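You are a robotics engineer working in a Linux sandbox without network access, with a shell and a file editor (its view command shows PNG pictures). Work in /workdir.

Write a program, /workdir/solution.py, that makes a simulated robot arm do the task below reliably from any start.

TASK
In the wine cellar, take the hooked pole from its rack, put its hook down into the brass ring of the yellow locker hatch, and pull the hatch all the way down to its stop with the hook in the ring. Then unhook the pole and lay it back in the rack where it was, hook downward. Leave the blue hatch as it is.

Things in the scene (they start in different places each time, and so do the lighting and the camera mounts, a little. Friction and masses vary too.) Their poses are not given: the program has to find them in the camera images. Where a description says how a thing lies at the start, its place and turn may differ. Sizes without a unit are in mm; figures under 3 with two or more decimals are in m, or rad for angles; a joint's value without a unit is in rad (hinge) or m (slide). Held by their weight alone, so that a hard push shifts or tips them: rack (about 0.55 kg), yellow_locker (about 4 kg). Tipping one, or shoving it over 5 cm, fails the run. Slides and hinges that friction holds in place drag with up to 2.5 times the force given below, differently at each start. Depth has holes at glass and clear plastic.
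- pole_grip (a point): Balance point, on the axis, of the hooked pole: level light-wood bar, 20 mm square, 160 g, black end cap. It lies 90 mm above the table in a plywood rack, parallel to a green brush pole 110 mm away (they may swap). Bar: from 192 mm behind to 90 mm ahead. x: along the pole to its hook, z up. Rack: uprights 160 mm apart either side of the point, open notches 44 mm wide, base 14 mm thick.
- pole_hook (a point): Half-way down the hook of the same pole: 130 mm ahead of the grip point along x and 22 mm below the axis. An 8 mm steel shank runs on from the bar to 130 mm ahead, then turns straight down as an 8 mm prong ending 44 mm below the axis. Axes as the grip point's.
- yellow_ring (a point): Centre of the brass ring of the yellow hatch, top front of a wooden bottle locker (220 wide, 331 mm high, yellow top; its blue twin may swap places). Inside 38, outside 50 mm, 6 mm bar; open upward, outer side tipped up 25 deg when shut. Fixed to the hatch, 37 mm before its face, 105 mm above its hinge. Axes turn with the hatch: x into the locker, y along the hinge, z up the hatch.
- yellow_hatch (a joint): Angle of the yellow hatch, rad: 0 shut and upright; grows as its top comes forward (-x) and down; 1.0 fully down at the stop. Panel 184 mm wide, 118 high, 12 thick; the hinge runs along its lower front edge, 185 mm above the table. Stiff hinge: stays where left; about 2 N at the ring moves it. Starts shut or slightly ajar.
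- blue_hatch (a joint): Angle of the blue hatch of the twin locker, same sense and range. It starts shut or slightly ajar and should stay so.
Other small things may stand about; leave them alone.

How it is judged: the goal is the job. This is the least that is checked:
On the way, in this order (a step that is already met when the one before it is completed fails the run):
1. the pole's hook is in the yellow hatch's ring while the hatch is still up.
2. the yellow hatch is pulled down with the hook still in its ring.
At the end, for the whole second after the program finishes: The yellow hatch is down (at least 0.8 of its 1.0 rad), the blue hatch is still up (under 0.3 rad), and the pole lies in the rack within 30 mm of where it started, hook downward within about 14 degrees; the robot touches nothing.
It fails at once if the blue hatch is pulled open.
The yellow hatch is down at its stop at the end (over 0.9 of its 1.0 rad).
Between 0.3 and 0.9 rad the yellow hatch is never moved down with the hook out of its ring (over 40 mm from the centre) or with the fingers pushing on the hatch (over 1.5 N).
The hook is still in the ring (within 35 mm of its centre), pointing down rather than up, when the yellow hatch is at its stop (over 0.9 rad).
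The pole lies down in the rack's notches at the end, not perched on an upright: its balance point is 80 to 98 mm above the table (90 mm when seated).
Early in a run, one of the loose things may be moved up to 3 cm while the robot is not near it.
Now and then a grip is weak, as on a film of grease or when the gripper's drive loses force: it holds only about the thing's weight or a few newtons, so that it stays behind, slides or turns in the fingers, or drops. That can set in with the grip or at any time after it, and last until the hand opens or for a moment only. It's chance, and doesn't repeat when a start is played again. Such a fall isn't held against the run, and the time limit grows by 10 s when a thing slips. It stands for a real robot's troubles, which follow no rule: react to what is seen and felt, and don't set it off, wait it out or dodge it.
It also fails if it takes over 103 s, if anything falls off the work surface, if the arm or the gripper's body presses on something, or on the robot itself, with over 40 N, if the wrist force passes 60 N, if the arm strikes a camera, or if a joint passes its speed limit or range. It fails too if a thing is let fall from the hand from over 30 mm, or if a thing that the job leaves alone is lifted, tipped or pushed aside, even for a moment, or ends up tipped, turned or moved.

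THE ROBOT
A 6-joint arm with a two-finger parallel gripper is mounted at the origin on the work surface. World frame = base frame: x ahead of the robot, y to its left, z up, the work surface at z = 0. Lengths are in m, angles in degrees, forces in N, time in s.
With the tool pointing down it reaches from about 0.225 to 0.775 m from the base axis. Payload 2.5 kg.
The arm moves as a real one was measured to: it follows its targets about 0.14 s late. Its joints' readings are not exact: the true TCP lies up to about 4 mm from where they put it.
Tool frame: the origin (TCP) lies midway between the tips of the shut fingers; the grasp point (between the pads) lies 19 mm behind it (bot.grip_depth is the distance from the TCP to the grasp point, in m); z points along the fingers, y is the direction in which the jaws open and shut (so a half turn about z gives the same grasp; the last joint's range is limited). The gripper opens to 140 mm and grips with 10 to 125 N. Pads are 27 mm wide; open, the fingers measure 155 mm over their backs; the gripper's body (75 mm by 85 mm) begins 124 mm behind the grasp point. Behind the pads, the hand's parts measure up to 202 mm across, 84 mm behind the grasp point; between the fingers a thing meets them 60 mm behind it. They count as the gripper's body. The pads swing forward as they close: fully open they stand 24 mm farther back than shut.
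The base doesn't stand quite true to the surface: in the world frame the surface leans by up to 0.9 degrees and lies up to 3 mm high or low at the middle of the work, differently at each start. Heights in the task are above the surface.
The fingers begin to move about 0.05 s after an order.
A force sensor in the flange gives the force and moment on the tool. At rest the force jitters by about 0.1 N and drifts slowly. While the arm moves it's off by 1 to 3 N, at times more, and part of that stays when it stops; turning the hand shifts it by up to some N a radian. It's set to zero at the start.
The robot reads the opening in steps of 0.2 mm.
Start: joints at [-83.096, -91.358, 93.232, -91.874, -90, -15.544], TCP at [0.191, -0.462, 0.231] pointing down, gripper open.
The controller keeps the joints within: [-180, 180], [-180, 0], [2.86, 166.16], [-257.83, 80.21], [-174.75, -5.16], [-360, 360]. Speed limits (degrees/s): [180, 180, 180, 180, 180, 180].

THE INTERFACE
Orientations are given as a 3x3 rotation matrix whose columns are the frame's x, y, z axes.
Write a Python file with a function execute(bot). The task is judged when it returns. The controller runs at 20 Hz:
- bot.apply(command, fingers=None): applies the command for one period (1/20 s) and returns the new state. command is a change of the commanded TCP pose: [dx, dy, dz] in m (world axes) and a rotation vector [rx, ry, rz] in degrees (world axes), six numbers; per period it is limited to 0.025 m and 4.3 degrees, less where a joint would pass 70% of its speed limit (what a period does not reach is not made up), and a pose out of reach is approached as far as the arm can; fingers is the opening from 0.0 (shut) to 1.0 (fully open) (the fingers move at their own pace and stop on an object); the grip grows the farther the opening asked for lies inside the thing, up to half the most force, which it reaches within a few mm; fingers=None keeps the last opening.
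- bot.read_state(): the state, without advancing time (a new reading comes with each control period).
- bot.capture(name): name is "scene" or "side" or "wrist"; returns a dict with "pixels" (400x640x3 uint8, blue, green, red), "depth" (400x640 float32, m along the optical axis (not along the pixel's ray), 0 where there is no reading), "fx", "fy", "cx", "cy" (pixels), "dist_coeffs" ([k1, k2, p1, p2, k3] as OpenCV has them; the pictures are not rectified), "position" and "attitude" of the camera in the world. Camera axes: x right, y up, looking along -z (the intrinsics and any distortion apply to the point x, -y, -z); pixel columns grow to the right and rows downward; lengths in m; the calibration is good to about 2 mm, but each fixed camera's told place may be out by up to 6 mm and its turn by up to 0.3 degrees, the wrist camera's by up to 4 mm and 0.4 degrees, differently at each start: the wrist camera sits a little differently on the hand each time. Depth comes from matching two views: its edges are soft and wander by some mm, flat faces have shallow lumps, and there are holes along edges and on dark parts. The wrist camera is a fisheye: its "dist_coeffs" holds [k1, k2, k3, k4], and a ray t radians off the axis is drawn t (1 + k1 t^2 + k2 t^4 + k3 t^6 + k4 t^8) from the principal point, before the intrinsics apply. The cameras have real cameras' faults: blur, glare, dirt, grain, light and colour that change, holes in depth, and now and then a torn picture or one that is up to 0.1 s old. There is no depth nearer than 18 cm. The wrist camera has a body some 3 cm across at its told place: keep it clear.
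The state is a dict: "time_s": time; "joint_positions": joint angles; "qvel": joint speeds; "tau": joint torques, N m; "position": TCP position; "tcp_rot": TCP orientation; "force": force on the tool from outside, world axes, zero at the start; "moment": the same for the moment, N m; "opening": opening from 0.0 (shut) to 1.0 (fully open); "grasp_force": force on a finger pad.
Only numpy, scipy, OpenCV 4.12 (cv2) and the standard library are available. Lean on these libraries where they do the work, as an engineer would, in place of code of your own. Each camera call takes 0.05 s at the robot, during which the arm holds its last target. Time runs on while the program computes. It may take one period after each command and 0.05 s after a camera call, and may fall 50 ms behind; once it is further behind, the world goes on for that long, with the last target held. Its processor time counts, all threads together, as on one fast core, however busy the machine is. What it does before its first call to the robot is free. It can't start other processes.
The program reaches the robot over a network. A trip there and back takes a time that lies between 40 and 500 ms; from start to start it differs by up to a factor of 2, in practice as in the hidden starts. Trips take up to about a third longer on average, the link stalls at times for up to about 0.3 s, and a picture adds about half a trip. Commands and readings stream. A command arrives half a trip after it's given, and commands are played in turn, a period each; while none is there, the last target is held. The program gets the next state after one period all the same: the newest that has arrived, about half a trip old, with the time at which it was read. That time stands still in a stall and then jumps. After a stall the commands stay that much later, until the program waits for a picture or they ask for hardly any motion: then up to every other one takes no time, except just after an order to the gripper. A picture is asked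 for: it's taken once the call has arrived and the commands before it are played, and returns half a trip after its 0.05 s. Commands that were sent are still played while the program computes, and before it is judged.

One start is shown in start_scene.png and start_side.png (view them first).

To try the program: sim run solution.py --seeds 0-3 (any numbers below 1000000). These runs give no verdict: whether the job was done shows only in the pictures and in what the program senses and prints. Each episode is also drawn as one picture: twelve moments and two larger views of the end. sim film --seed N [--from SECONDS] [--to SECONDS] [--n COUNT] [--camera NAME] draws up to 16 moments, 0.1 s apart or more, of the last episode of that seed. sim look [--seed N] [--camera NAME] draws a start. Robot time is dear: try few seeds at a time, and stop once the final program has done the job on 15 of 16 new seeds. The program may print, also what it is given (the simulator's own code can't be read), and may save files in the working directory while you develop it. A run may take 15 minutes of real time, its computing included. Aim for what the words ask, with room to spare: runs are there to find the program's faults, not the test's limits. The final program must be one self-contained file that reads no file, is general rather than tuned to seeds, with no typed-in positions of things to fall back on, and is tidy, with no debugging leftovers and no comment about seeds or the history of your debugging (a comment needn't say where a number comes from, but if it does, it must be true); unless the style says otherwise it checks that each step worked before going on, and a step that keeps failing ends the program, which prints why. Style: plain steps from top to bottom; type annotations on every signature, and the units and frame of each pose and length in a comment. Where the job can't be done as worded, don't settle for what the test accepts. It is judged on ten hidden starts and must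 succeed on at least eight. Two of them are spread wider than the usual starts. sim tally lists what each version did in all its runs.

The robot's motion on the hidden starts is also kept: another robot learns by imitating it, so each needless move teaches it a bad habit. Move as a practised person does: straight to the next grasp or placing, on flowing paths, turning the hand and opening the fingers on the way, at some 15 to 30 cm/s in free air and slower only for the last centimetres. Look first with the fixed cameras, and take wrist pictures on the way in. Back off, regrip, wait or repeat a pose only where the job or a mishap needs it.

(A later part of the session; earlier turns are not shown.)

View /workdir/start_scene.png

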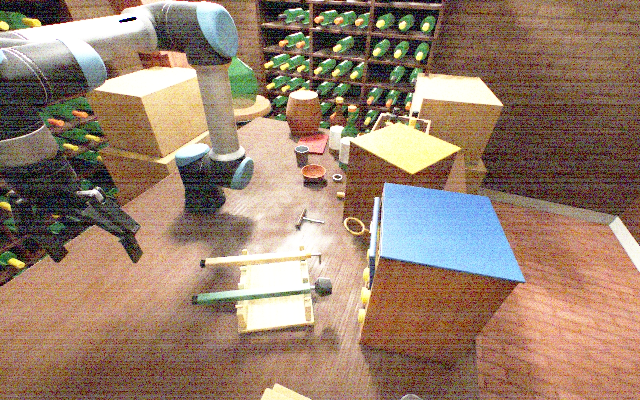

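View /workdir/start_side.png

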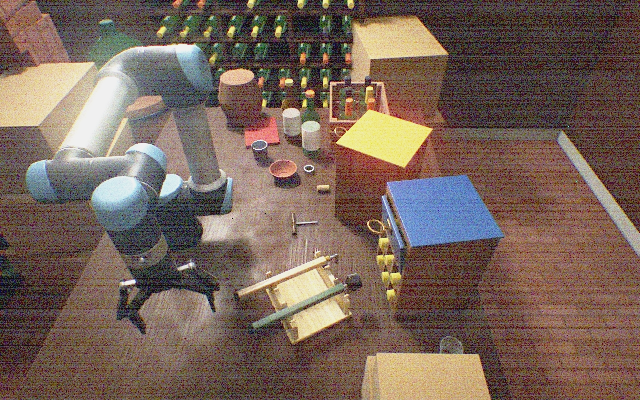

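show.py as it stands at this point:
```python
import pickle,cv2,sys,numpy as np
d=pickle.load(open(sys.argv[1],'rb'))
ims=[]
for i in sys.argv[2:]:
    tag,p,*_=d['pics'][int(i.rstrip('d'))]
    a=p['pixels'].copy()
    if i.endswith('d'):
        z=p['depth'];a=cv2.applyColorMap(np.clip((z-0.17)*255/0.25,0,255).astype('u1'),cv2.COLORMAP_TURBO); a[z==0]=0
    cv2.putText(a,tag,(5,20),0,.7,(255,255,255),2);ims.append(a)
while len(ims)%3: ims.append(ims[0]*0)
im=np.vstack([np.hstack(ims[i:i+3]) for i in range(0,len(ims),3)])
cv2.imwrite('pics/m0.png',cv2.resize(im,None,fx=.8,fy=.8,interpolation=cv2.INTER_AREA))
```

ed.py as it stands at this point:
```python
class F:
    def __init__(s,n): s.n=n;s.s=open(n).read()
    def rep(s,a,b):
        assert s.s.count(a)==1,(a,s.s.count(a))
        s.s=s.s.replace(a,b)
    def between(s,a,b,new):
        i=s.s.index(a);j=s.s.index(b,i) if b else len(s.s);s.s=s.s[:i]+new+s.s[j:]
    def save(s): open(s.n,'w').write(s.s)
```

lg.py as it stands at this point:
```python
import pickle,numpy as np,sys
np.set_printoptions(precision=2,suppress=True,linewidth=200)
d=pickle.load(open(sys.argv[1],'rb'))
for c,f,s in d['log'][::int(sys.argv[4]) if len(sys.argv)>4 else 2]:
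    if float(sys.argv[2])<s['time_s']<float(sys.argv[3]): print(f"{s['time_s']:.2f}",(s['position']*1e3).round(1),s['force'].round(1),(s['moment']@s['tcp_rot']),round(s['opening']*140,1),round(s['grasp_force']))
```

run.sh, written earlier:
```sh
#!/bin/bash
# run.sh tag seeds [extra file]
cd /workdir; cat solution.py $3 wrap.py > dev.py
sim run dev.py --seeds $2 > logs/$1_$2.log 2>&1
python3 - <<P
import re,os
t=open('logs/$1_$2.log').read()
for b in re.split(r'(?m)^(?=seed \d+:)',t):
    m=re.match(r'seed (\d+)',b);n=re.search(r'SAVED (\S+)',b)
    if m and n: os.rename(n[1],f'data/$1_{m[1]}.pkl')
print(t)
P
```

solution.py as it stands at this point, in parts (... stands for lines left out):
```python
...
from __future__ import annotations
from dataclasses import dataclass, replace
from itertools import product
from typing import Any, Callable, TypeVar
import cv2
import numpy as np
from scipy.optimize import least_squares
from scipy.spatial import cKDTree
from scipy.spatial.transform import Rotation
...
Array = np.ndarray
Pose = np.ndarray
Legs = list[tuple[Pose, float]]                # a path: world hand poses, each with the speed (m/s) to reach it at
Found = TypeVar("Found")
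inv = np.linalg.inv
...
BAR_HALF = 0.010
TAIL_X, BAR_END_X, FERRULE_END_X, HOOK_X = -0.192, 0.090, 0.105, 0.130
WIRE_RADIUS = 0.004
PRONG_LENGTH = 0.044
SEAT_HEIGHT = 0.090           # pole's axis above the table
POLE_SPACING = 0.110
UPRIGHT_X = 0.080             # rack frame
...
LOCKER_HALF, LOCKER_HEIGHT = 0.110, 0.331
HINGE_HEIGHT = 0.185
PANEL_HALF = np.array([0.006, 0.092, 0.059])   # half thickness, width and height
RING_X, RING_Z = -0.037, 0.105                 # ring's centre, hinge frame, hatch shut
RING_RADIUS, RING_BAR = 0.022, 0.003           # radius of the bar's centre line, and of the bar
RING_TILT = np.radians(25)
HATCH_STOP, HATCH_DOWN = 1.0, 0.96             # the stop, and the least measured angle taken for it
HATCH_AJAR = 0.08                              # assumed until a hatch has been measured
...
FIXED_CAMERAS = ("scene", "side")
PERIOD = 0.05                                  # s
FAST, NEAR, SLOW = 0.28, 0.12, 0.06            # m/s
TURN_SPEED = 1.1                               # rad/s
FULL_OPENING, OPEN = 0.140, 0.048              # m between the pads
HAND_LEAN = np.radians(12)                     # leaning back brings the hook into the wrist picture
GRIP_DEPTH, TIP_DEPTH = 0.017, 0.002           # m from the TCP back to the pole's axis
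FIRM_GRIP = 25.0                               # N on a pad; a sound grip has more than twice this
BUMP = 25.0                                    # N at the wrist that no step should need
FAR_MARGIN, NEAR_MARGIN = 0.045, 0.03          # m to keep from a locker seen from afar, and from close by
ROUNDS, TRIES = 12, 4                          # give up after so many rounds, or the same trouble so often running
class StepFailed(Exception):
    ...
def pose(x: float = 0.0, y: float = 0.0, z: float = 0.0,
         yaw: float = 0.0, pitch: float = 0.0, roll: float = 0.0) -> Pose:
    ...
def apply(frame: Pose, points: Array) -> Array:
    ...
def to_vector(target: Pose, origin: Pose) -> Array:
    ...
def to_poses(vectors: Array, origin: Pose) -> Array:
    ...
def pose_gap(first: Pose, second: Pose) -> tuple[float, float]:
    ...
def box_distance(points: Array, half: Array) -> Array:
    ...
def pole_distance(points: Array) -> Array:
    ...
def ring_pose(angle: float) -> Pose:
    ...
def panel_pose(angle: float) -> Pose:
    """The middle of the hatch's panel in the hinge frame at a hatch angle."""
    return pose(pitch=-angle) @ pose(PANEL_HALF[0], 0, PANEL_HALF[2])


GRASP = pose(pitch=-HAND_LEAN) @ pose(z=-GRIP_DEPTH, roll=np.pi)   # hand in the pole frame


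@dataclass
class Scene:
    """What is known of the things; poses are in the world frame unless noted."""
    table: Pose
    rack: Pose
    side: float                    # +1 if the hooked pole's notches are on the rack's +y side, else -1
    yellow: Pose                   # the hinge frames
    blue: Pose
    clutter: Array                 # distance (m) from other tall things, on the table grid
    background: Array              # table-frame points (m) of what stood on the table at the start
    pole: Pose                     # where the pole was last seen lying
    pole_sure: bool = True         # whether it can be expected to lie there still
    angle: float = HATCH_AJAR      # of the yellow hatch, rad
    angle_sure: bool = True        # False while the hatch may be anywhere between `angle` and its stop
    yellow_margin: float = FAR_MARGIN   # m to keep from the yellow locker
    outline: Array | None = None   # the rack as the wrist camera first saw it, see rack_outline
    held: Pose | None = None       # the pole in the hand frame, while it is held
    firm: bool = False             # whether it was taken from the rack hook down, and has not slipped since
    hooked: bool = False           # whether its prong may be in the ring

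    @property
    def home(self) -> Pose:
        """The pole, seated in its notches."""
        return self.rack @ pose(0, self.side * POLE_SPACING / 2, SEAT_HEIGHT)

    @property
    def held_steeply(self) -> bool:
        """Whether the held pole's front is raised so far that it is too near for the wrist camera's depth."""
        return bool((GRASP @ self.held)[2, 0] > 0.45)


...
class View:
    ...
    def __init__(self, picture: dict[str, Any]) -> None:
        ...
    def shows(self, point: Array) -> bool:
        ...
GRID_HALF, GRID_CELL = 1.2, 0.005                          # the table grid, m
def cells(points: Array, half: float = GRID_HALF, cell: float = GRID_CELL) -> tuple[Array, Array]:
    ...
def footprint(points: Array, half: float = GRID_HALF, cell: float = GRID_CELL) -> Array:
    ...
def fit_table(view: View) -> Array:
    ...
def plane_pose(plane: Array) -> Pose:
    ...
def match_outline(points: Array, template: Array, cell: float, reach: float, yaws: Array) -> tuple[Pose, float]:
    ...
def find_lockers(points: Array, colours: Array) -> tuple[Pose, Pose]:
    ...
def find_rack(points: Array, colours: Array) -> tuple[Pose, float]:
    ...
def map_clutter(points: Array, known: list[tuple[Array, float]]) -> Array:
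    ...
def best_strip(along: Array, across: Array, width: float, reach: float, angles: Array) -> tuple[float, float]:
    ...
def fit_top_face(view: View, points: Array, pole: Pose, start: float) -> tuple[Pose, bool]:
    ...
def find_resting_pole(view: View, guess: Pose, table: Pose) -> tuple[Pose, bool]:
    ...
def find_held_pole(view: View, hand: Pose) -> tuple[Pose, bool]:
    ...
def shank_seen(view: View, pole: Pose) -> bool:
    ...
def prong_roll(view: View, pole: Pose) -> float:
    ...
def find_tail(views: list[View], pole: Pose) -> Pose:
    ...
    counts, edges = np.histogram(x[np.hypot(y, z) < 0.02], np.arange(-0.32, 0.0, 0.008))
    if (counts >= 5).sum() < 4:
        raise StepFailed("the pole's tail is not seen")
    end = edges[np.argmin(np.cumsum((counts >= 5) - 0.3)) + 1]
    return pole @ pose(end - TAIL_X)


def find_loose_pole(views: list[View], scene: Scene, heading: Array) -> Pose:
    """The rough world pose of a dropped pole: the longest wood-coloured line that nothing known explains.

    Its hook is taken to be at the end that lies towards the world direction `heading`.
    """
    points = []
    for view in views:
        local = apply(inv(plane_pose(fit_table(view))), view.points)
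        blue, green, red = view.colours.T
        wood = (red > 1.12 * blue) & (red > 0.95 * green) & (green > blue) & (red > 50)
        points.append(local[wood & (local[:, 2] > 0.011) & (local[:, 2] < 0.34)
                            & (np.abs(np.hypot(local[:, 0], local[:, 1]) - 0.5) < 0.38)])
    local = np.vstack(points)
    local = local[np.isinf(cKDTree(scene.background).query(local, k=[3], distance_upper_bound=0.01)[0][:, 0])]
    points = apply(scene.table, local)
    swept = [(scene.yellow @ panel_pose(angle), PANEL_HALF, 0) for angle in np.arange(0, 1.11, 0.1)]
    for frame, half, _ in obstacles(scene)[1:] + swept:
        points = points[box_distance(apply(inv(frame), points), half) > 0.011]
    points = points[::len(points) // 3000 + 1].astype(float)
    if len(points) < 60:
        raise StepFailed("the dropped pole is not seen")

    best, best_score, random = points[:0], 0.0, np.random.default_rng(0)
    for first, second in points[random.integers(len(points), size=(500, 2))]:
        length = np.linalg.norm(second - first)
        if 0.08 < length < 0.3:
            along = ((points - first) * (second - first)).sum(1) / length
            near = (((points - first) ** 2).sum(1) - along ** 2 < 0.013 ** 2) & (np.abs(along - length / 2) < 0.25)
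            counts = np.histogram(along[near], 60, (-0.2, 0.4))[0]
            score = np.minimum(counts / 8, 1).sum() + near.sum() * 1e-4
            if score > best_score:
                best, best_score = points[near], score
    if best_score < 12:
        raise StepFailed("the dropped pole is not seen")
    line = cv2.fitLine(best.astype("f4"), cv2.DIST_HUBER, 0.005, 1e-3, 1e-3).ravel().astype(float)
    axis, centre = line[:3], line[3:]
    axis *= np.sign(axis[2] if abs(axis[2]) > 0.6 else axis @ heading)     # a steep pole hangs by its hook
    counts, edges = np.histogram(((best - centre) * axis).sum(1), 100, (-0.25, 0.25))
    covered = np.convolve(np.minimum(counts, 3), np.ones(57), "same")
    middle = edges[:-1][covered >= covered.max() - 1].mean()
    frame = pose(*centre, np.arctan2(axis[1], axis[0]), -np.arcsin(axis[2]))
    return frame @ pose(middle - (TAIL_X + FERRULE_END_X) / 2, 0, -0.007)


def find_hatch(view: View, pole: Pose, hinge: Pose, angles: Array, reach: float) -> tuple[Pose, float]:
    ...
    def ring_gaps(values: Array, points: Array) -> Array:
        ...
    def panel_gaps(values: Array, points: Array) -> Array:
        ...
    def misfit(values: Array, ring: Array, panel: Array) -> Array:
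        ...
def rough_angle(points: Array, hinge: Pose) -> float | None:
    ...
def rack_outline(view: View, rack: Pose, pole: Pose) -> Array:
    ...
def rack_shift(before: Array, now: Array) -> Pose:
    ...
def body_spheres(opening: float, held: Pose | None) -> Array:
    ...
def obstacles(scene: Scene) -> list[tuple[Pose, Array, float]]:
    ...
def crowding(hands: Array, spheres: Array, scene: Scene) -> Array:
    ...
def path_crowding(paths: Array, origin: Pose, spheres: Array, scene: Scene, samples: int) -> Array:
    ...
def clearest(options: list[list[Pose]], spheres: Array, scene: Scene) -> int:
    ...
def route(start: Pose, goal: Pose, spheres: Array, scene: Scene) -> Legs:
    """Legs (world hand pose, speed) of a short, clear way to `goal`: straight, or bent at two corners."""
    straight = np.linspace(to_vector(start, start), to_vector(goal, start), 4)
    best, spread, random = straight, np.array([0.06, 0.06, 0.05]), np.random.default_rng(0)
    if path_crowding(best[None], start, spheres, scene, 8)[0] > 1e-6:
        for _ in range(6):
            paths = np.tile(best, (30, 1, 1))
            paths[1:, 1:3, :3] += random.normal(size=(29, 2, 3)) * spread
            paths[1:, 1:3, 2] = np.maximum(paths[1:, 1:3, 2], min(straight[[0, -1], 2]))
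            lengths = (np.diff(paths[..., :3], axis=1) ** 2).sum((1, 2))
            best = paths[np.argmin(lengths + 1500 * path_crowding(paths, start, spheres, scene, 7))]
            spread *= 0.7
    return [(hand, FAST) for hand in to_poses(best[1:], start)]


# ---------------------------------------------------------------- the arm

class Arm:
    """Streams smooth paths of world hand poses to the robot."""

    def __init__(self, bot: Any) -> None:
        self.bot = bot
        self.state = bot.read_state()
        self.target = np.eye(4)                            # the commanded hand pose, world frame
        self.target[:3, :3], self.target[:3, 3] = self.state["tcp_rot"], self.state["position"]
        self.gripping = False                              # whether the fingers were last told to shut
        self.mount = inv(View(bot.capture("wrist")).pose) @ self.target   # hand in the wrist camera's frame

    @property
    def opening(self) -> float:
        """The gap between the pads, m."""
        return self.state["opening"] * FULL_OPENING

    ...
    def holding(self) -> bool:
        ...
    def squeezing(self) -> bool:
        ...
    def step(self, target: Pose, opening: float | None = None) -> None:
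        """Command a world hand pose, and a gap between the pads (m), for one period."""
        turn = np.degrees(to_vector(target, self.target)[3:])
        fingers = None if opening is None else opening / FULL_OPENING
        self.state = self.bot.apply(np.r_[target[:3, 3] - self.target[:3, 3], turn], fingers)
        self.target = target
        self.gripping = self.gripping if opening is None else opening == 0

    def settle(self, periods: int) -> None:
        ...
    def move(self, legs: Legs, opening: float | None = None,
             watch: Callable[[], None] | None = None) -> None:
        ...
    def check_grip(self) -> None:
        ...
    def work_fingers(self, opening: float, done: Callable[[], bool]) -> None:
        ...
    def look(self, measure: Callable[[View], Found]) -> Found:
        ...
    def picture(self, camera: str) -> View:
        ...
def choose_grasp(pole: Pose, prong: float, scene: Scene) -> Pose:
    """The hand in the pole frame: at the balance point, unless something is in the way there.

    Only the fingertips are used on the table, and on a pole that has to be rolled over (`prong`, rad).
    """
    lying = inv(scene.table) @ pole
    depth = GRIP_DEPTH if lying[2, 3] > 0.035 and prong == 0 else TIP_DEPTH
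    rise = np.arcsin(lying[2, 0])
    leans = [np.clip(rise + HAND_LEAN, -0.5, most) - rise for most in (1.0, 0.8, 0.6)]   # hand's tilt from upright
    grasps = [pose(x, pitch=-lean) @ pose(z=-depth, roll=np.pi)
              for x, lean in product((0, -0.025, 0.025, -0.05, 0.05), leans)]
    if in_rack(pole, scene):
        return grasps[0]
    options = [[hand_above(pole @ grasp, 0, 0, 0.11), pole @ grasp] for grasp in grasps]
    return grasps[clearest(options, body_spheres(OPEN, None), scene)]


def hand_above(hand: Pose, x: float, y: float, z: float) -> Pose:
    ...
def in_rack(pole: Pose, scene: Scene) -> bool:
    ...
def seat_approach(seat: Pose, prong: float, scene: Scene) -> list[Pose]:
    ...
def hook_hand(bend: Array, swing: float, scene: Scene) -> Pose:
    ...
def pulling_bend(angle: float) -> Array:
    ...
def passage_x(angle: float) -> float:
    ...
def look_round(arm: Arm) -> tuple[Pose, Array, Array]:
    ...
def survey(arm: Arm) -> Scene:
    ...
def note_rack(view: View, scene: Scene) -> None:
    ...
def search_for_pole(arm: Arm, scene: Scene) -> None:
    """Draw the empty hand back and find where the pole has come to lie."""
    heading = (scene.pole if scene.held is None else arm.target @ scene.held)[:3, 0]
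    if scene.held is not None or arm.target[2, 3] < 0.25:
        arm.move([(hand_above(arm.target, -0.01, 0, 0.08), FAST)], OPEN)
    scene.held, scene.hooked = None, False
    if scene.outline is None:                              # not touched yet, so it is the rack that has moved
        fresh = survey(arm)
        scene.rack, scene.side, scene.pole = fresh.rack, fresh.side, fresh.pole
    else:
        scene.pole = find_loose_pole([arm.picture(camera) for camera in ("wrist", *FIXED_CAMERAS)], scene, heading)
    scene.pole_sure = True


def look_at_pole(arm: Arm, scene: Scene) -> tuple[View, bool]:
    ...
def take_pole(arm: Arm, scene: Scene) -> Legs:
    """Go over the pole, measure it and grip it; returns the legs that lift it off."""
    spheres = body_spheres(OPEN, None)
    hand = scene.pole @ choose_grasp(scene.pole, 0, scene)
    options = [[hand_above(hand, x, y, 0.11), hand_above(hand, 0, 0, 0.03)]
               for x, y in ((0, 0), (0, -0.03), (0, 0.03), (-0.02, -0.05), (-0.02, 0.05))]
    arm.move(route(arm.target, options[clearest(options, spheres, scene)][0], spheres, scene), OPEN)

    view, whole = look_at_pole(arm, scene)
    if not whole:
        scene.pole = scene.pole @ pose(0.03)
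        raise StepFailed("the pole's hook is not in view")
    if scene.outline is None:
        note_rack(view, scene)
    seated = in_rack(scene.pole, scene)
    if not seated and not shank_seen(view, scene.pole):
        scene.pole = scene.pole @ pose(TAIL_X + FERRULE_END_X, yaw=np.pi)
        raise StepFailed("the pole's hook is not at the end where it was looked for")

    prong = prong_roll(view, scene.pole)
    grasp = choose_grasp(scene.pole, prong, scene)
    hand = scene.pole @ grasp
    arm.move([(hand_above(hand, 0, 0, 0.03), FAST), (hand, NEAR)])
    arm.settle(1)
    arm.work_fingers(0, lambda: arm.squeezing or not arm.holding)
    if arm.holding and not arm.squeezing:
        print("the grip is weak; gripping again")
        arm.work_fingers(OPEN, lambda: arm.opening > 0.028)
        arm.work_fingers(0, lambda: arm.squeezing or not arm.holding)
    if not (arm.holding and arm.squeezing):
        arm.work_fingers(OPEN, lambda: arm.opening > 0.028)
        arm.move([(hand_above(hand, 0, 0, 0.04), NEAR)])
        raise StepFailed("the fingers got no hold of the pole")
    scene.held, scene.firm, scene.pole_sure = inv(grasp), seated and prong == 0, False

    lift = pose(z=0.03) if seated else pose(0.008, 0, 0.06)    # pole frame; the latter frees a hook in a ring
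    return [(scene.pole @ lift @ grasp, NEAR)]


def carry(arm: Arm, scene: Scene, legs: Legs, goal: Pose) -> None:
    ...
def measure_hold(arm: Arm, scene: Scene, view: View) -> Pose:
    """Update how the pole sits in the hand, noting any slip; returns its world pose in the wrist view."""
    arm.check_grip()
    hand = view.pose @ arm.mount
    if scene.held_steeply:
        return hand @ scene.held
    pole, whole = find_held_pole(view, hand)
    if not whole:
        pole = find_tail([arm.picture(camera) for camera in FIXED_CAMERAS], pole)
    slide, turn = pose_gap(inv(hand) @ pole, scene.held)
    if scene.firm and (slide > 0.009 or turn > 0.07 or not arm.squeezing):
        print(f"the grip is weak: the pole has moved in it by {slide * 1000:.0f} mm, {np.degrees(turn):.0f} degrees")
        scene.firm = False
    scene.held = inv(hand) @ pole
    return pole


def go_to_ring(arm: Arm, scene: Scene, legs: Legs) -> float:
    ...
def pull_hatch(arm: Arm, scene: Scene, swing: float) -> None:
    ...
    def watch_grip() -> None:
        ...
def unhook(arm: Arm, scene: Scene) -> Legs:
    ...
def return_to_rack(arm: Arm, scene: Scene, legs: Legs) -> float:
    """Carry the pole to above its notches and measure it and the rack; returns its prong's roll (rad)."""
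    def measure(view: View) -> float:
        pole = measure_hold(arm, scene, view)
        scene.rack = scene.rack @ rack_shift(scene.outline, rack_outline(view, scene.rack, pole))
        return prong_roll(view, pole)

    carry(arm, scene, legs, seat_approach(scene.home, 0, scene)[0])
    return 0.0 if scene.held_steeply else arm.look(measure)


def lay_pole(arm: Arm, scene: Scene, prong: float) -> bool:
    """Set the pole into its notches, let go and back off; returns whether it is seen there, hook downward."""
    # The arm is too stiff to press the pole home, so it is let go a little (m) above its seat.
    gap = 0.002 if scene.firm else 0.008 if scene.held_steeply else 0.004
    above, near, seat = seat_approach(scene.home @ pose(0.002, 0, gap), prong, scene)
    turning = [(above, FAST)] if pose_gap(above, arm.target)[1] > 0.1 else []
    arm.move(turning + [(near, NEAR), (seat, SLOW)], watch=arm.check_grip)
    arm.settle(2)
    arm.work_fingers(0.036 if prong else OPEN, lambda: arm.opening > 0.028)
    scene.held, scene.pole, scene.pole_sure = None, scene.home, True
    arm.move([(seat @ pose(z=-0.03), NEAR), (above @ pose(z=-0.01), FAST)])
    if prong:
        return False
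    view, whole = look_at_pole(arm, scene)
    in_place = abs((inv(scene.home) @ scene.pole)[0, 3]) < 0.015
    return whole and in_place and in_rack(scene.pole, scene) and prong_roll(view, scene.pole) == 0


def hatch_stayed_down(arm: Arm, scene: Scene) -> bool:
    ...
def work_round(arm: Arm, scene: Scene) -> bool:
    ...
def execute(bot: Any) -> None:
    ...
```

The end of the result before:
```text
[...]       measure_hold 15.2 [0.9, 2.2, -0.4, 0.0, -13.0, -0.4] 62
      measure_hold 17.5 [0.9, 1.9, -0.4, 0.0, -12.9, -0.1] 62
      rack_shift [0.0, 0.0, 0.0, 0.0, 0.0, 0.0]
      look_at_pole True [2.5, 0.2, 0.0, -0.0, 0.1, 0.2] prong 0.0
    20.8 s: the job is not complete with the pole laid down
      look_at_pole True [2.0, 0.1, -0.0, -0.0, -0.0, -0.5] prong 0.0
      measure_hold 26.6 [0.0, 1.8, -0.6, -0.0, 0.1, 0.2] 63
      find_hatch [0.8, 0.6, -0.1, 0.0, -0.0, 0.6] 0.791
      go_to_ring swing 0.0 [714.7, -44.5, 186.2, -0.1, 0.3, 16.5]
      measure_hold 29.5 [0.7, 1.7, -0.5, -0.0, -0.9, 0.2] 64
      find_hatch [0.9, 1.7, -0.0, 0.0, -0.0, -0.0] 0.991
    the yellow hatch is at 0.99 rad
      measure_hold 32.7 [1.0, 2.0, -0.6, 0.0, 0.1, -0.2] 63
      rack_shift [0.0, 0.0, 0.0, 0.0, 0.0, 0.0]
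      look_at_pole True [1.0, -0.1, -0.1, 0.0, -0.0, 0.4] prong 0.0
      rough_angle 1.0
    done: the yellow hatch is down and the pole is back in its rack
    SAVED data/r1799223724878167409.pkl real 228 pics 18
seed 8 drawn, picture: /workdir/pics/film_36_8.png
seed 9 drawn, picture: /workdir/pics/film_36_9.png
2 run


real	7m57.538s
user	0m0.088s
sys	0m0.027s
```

```bash
cd /workdir; python3 show.py data/z_9.pkl 7 8 9 10 10d 12 13 14 15 16 17 17d
```

View /workdir/pics/m0.png

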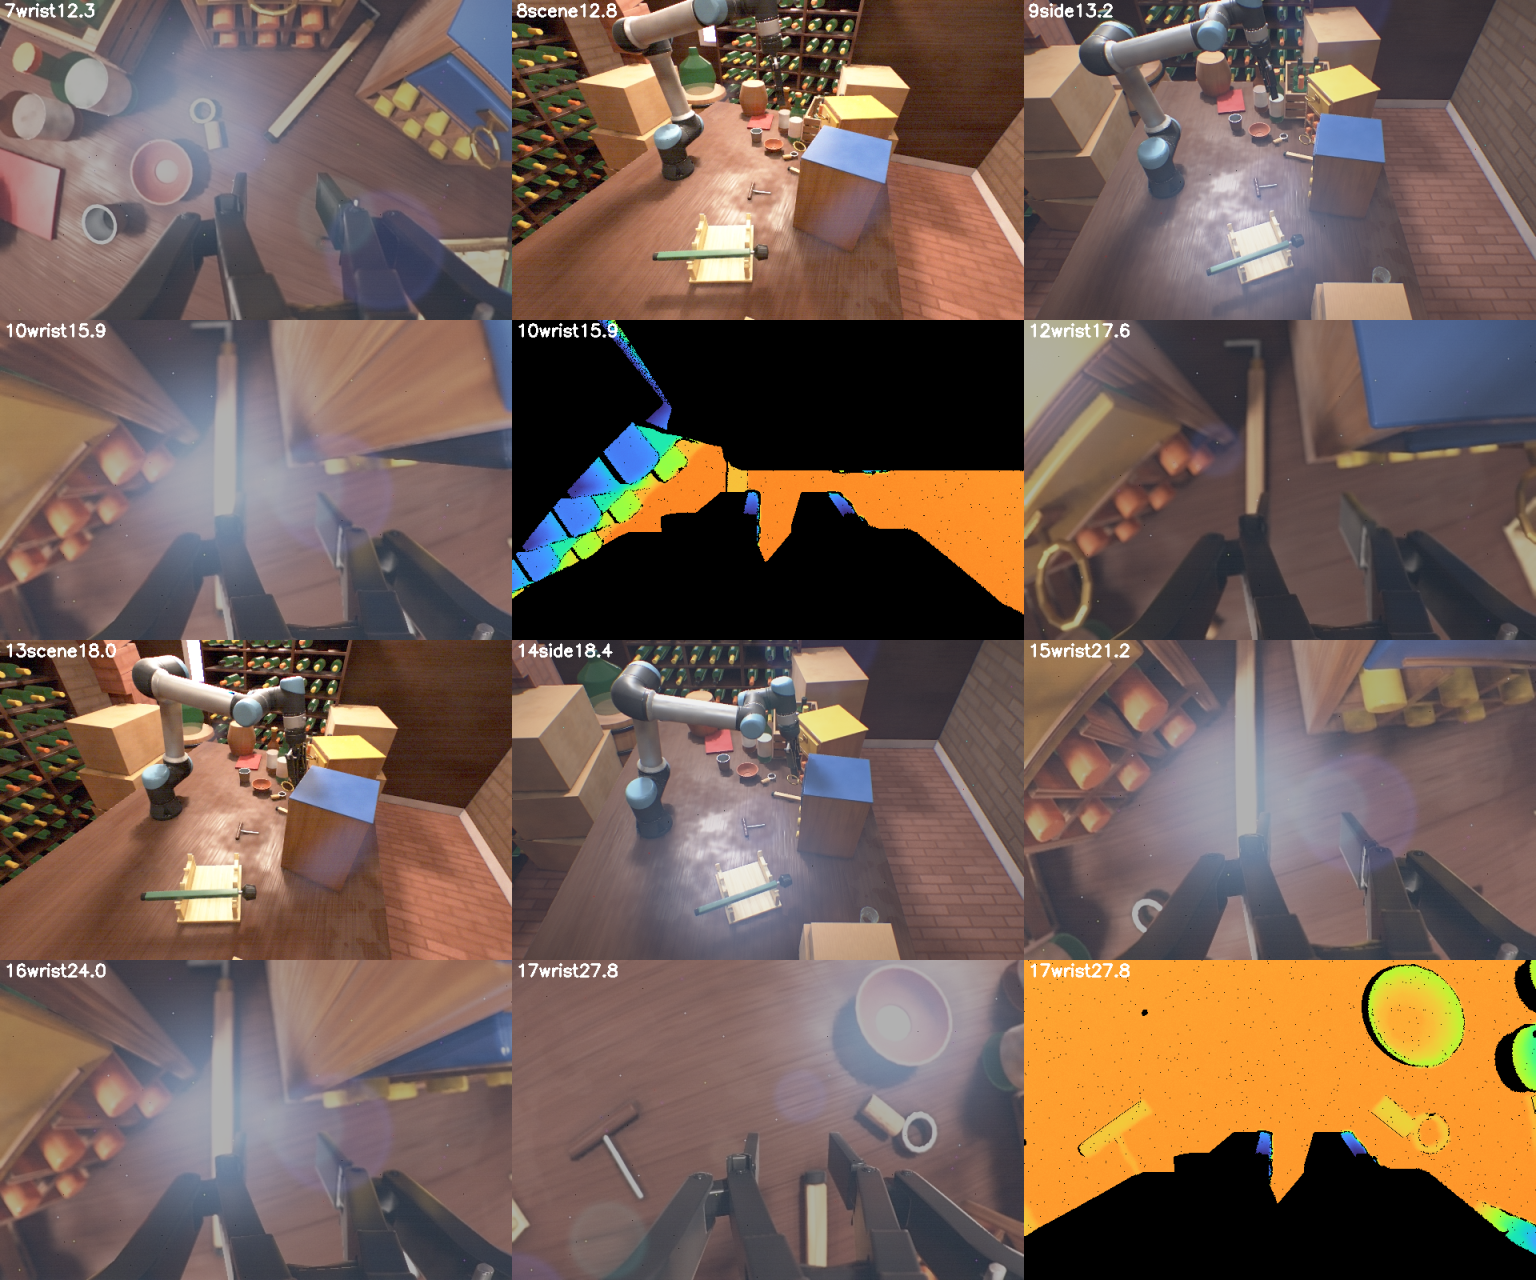

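```bash
cd /workdir; python3 - <<'E'
from ed import F
f=F('solution.py')
f.between("def find_loose_pole","        blue, green, red = view.colours.T",'''def find_loose_pole(views: list[View], scene: Scene, last: Pose) -> Pose:
    """The rough world pose of a dropped pole: the longest wood-coloured line that nothing known explains.

    It is looked for around its `last` world pose, and its hook is taken to point about the same way as then.
    """
    points = []
    for view in views:
        local = apply(inv(plane_pose(fit_table(view)) if view.lens is cv2 else scene.table), view.points)
''')
f.rep("& (np.abs(np.hypot(local[:, 0], local[:, 1]) - 0.5) < 0.38)])","& (np.hypot(*(local[:, :2] - last[:2, 3]).T) < 0.42) & (np.hypot(*local[:, :2].T) > 0.12)])")
f.rep("axis @ heading)     #","axis @ last[:3, 0])   #")
f.rep("    heading = (scene.pole if scene.held is None else arm.target @ scene.held)[:3, 0]\n","    if scene.held is not None:\n        scene.pole = arm.measured @ scene.held\n")
f.rep('''FIXED_CAMERAS)], scene, heading)''','''FIXED_CAMERAS)], scene, scene.pole)''')
f.rep("        scene.pole = find_loose_pole([arm.picture(camera) for camera in (\"wrist\", *FIXED_CAMERAS)], scene, scene.pole)","        views = [arm.picture(camera) for camera in (\"wrist\", *FIXED_CAMERAS)]\n        scene.pole = find_loose_pole(views, scene, scene.pole)")
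f.between("        self.target = np.eye(4) ","        self.gripping =","        self.target = self.measured                        # the commanded hand pose, world frame\n")
f.rep('''    @property
    def opening''','''    @property
    def measured(self) -> Pose:
        """The hand's world pose as last read."""
        return np.vstack([np.c_[self.state["tcp_rot"], self.state["position"]], [0, 0, 0, 1]])

    @property
    def opening''')
f.between("\n    @property\n    def held_steeply","\n\n# ---","")
f.rep("    hooked: bool = False ","    unseen: bool = False           # whether it is held so steeply, or so far back, that the wrist camera misses it\n    hooked: bool = False ")
f.s=f.s.replace("scene.held_steeply","scene.unseen")
f.rep("(0, -0.025, 0.025, -0.05, 0.05)","(0, -0.025, 0.025, 0.05, -0.12, -0.155)")
f.rep('''    hand = scene.pole @ choose_grasp(scene.pole, 0, scene)
''','''    grasp = choose_grasp(scene.pole, 0, scene)
    hand, by_tail = scene.pole @ grasp, grasp[0, 3] < -0.1
''')
f.between("    view, whole = look_at_pole(arm, scene)\n    if not whole:","    hand = scene.pole @ grasp\n    arm.move([(hand_above(hand, 0, 0, 0.03), FAST)",'''    prong = 0.0
    if by_tail:                                            # the hook is out of sight: only the bar's line is measured
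        rough, scene.pole = scene.pole, scene.pole @ pose(grasp[0, 3])
        look_at_pole(arm, scene)
        scene.pole = scene.pole @ pose((inv(scene.pole) @ rough)[0, 3])
    else:
        view, whole = look_at_pole(arm, scene)
        if not whole:
            scene.pole = scene.pole @ pose(0.03)
            raise StepFailed("the pole's hook is not in view")
        if scene.outline is None:
            note_rack(view, scene)
        elif not shank_seen(view, scene.pole):
            scene.pole = scene.pole @ pose(TAIL_X + FERRULE_END_X, yaw=np.pi)
            raise StepFailed("the pole's hook is not at the end where it was looked for")
        prong = prong_roll(view, scene.pole)
        grasp = choose_grasp(scene.pole, prong, scene)

    seated = in_rack(scene.pole, scene)
''')
f.rep("inv(grasp), seated and prong == 0, False\n","inv(grasp), seated and prong == 0, False\n    scene.unseen = grasp[0, 3] < -0.1 or (GRASP @ scene.held)[2, 0] > 0.45\n")
f.save()
E
sed -i "s/T:np.r_\[T/T:np.r_[T/" wrap.py
echo '[[3,15,9999,20.05,1],[3,15,9999,20.05,1]]' > cases.json; rm -f logs/lock*; time ./run.sh j 9,8 inj.py
```

```text
seed 9: ran (51.4 s, 1.97 s of it while the program computed)
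  peaks (forces smoothed over 0.04 s; joint_speed as a share of its limit): {'wrist_N': 7.13, 'joint_speed': 0.69}
  printed:
    CASE [3, 15, 9999, 20.05, 1]
      look_at_pole True [3.5, -3.9, 6.1, 0.0, -0.3, 0.6] prong 0.0
      measure_hold 8.4 [1.0, -0.8, -0.8, 0.0, -0.3, -0.0] 61
      find_hatch [0.5, -6.3, -0.9, -0.0, -0.0, 0.9] 0.064
      go_to_ring swing 0.0 [661.2, 264.3, 186.0, 0.1, 0.6, 25.3]
    INJECT 9.4 [0.51672379 0.17087049 0.35958988]
    10.0 s: the grip has given way during the pull
    11.1 s: the pole has slipped out of the fingers
      find_loose_pole [707.7, 145.8, 16.0, 0.0, 0.1, -16.2]
      look_at_pole False [362.2, 318.9, -80.2, 0.0, -0.6, -38.3] prong 0.0
      look_at_pole False [-80.4, -3.5, 0.2, -0.0, 0.1, 2.8] prong 0.0
    23.7 s: the job is not complete with the pole laid down
      look_at_pole True [1.6, -2.2, 0.1, -0.0, -0.3, 0.1] prong 1.6
      measure_hold 28.3 [2.0, -0.4, -15.6, 0.0, 0.0, -0.3] 62
      rack_shift [0.0, 0.0, 0.0, 0.0, 0.0, 0.0]
    31.9 s: the job is not complete with the pole laid down
      look_at_pole True [1.5, 1.7, -0.1, -0.0, -0.3, 0.4] prong 0.0
      measure_hold 38.5 [0.0, -1.2, -0.2, -0.0, 0.1, 0.1] 61
      find_hatch [1.2, 1.1, 0.4, 0.0, 0.0, 0.9] 0.071
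      go_to_ring swing 0.0 [661.8, 265.9, 186.4, 0.1, 0.6, 26.2]
      measure_hold 42.2 [0.2, -1.1, -0.0, -0.0, -0.6, 0.1] 62
      find_hatch [0.7, 1.4, -0.0, 0.0, 0.0, -0.0] 0.999
    the yellow hatch is at 1.00 rad
      measure_hold 45.6 [0.0, -1.0, -0.1, 0.0, 0.2, -0.0] 61
      rack_shift [0.0, 0.0, 0.0, 0.0, 0.0, 0.0]
      look_at_pole True [2.5, -0.3, -0.1, 0.0, -0.2, 0.3] prong 0.0
      rough_angle 1.0
    done: the yellow hatch is down and the pole is back in its rack
    SAVED data/r1799224172550297055.pkl real 151 pics 21
seed 8: stopped at 39.33 s: the force at the wrist passed 60 N (39.33 s, 1.61 s of it while the program computed)
  peaks (forces smoothed over 0.04 s; joint_speed as a share of its limit): {'wrist_N': 60.87, 'joint_speed': 0.7}
  printed:
    CASE [3, 15, 9999, 20.05, 1]
      look_at_pole True [-5.5, 0.2, -0.2, -0.0, 0.0, 0.9] prong 0.0
      measure_hold 8.0 [1.0, 1.9, -0.7, 0.0, -0.0, 0.1] 63
      find_hatch [11.5, 5.5, 0.4, -0.0, -0.0, 2.6] 0.068
      go_to_ring swing 0.0 [713.8, -45.7, 185.9, -0.1, 0.3, 15.8]
    INJECT 8.9833 [ 0.5507092  -0.11859557  0.35830134]
    9.7 s: the grip has given way during the pull
    10.7 s: the pole has slipped out of the fingers
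      find_loose_pole [630.1, -95.6, 149.7, 1.3, -76.9, 1.6]
      look_at_pole False [211.1, 347.7, 19.4, -28.1, -75.6, -21.8] prong 0.0
      look_at_pole False [-90.0, -2.3, 1.6, -0.0, 1.1, 3.2] prong 0.0
    22.7 s: the job is not complete with the pole laid down
      look_at_pole False [-34.0, 0.1, -0.2, -0.0, -0.0, 2.7] prong 0.0
    24.2 s: the pole's hook is not in view
      look_at_pole True [27.9, 2.2, -0.1, -0.0, 0.0, 2.8] prong 1.6
    27.9 s: the pole has slipped out of the fingers
      find_loose_pole [602.7, -603.7, 94.6, 16.1, -15.9, 89.5]
    32.8 s: the pole is not where it was expected
      find_loose_pole [601.4, -625.0, 147.1, -37.2, -38.2, -82.8]
    37.5 s: the hand or the pole bumped into something
    SAVED data/r1799224156610021431.pkl real 135 pics 22
seed 8 drawn, picture: /workdir/pics/film_38_8.png
seed 9 drawn, picture: /workdir/pics/film_38_9.png
2 run


real	5m0.950s
user	0m0.082s
sys	0m0.032s
```

```bash
cd /workdir; python3 show.py data/j_8.pkl 10 11 12 13 14 16; python3 lg.py data/j_8.pkl 25.5 29 2
```

View /workdir/pics/m0.png

```text
25.83 [ 412.5 -438.2  198.7] [4.  0.3 0.2] [-0.02 -0.31  0.05] 48.1 0
25.94 [ 412.5 -438.2  198.7] [4.1 0.6 0. ] [-0.02 -0.3   0.05] 48.1 0
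26.04 [ 412.6 -438.2  198.6] [3.9 0.6 0.4] [-0.02 -0.31  0.04] 48.1 0
26.06 [ 412.6 -438.2  198.6] [3.9 0.3 0.8] [-0.02 -0.31  0.04] 48.1 0
26.23 [ 416.  -438.4  191.3] [4.2 0.8 2. ] [-0.01 -0.35  0.06] 48.1 0
26.33 [ 419.9 -437.8  181.6] [ 5.4  0.7 -0.8] [-0.02 -0.27  0.05] 48.1 0
26.44 [ 422.4 -438.   176.4] [4.3 0.3 3. ] [-0.01 -0.38  0.05] 48.1 0
26.53 [ 428.2 -438.   163.1] [4.3 0.7 1.8] [-0.01 -0.32  0.06] 48.1 0
26.62 [ 434.6 -437.5  145.2] [5.3 0.8 0.4] [-0.02 -0.26  0.05] 48.1 0
26.73 [ 439.1 -437.1  126.8] [4.7 0.7 0.3] [-0.03 -0.26  0.04] 48.1 0
26.83 [ 440.5 -437.   114.7] [ 5.5  1.1 -0.1] [-0.01 -0.3   0.06] 48.1 0
26.91 [ 440.7 -436.9  108.7] [ 4.1  0.8 -0.2] [-0.02 -0.31  0.05] 48.1 0
27.04 [ 440.8 -437.   104.2] [4.4 0.1 0.3] [-0.01 -0.31  0.04] 48.1 0
27.12 [ 440.9 -437.   103.6] [4.7 0.5 0.5] [-0.02 -0.31  0.05] 32.0 0
27.23 [ 441.  -437.2  103.7] [3.5 0.9 4.4] [ 0.15 -0.51  0.09] 12.3 61
27.32 [ 440.9 -437.3  103.7] [3.7 0.5 4.5] [ 0.06 -0.5   0.08] 11.8 61
27.42 [ 440.9 -437.3  103.7] [3.7 0.7 4.5] [ 0.04 -0.49  0.09] 11.6 61
27.52 [ 440.9 -437.3  103.7] [3.7 0.1 4.8] [ 0.06 -0.49  0.09] 11.6 61
27.61 [ 440.9 -437.3  103.7] [3.8 0.7 4.2] [ 0.03 -0.48  0.09] 11.6 61
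27.70 [ 440.9 -437.2  103.9] [ 4.6  0.2 -0.1] [-0.12 -0.32  0.07] 11.6 61
27.80 [ 440.8 -436.9  105.6] [ 5.1  0.9 -1.9] [-0.03 -0.39  0.04] 11.0 61
27.87 [ 440.8 -436.8  109. ] [ 4.8  0.5 -1.1] [-0.03 -0.39  0.05] 10.8 61
28.04 [ 438.9 -438.1  127.9] [ 4.8  0.8 -0.8] [ 0.03 -0.25  0.04] 0.2 0
28.13 [ 433.9 -439.8  141.3] [4.7 0.7 0. ] [-0.05 -0.23  0.05] 0.0 0
28.19 [ 429.3 -440.7  149.6] [ 5.6 -0.2  0.9] [-0.06 -0.27  0.05] 0.0 0
28.32 [ 419.6 -440.8  162.2] [ 3.4 -0.6  0.6] [-0.   -0.39  0.05] 2.2 0
28.40 [ 416.5 -440.4  166.1] [ 4.6  0.6 -0.3] [-0.01 -0.34  0.05] 22.4 0
28.51 [ 414.6 -440.   172.7] [ 5.1  0.7 -2.3] [-0.02 -0.31  0.05] 47.1 0
```

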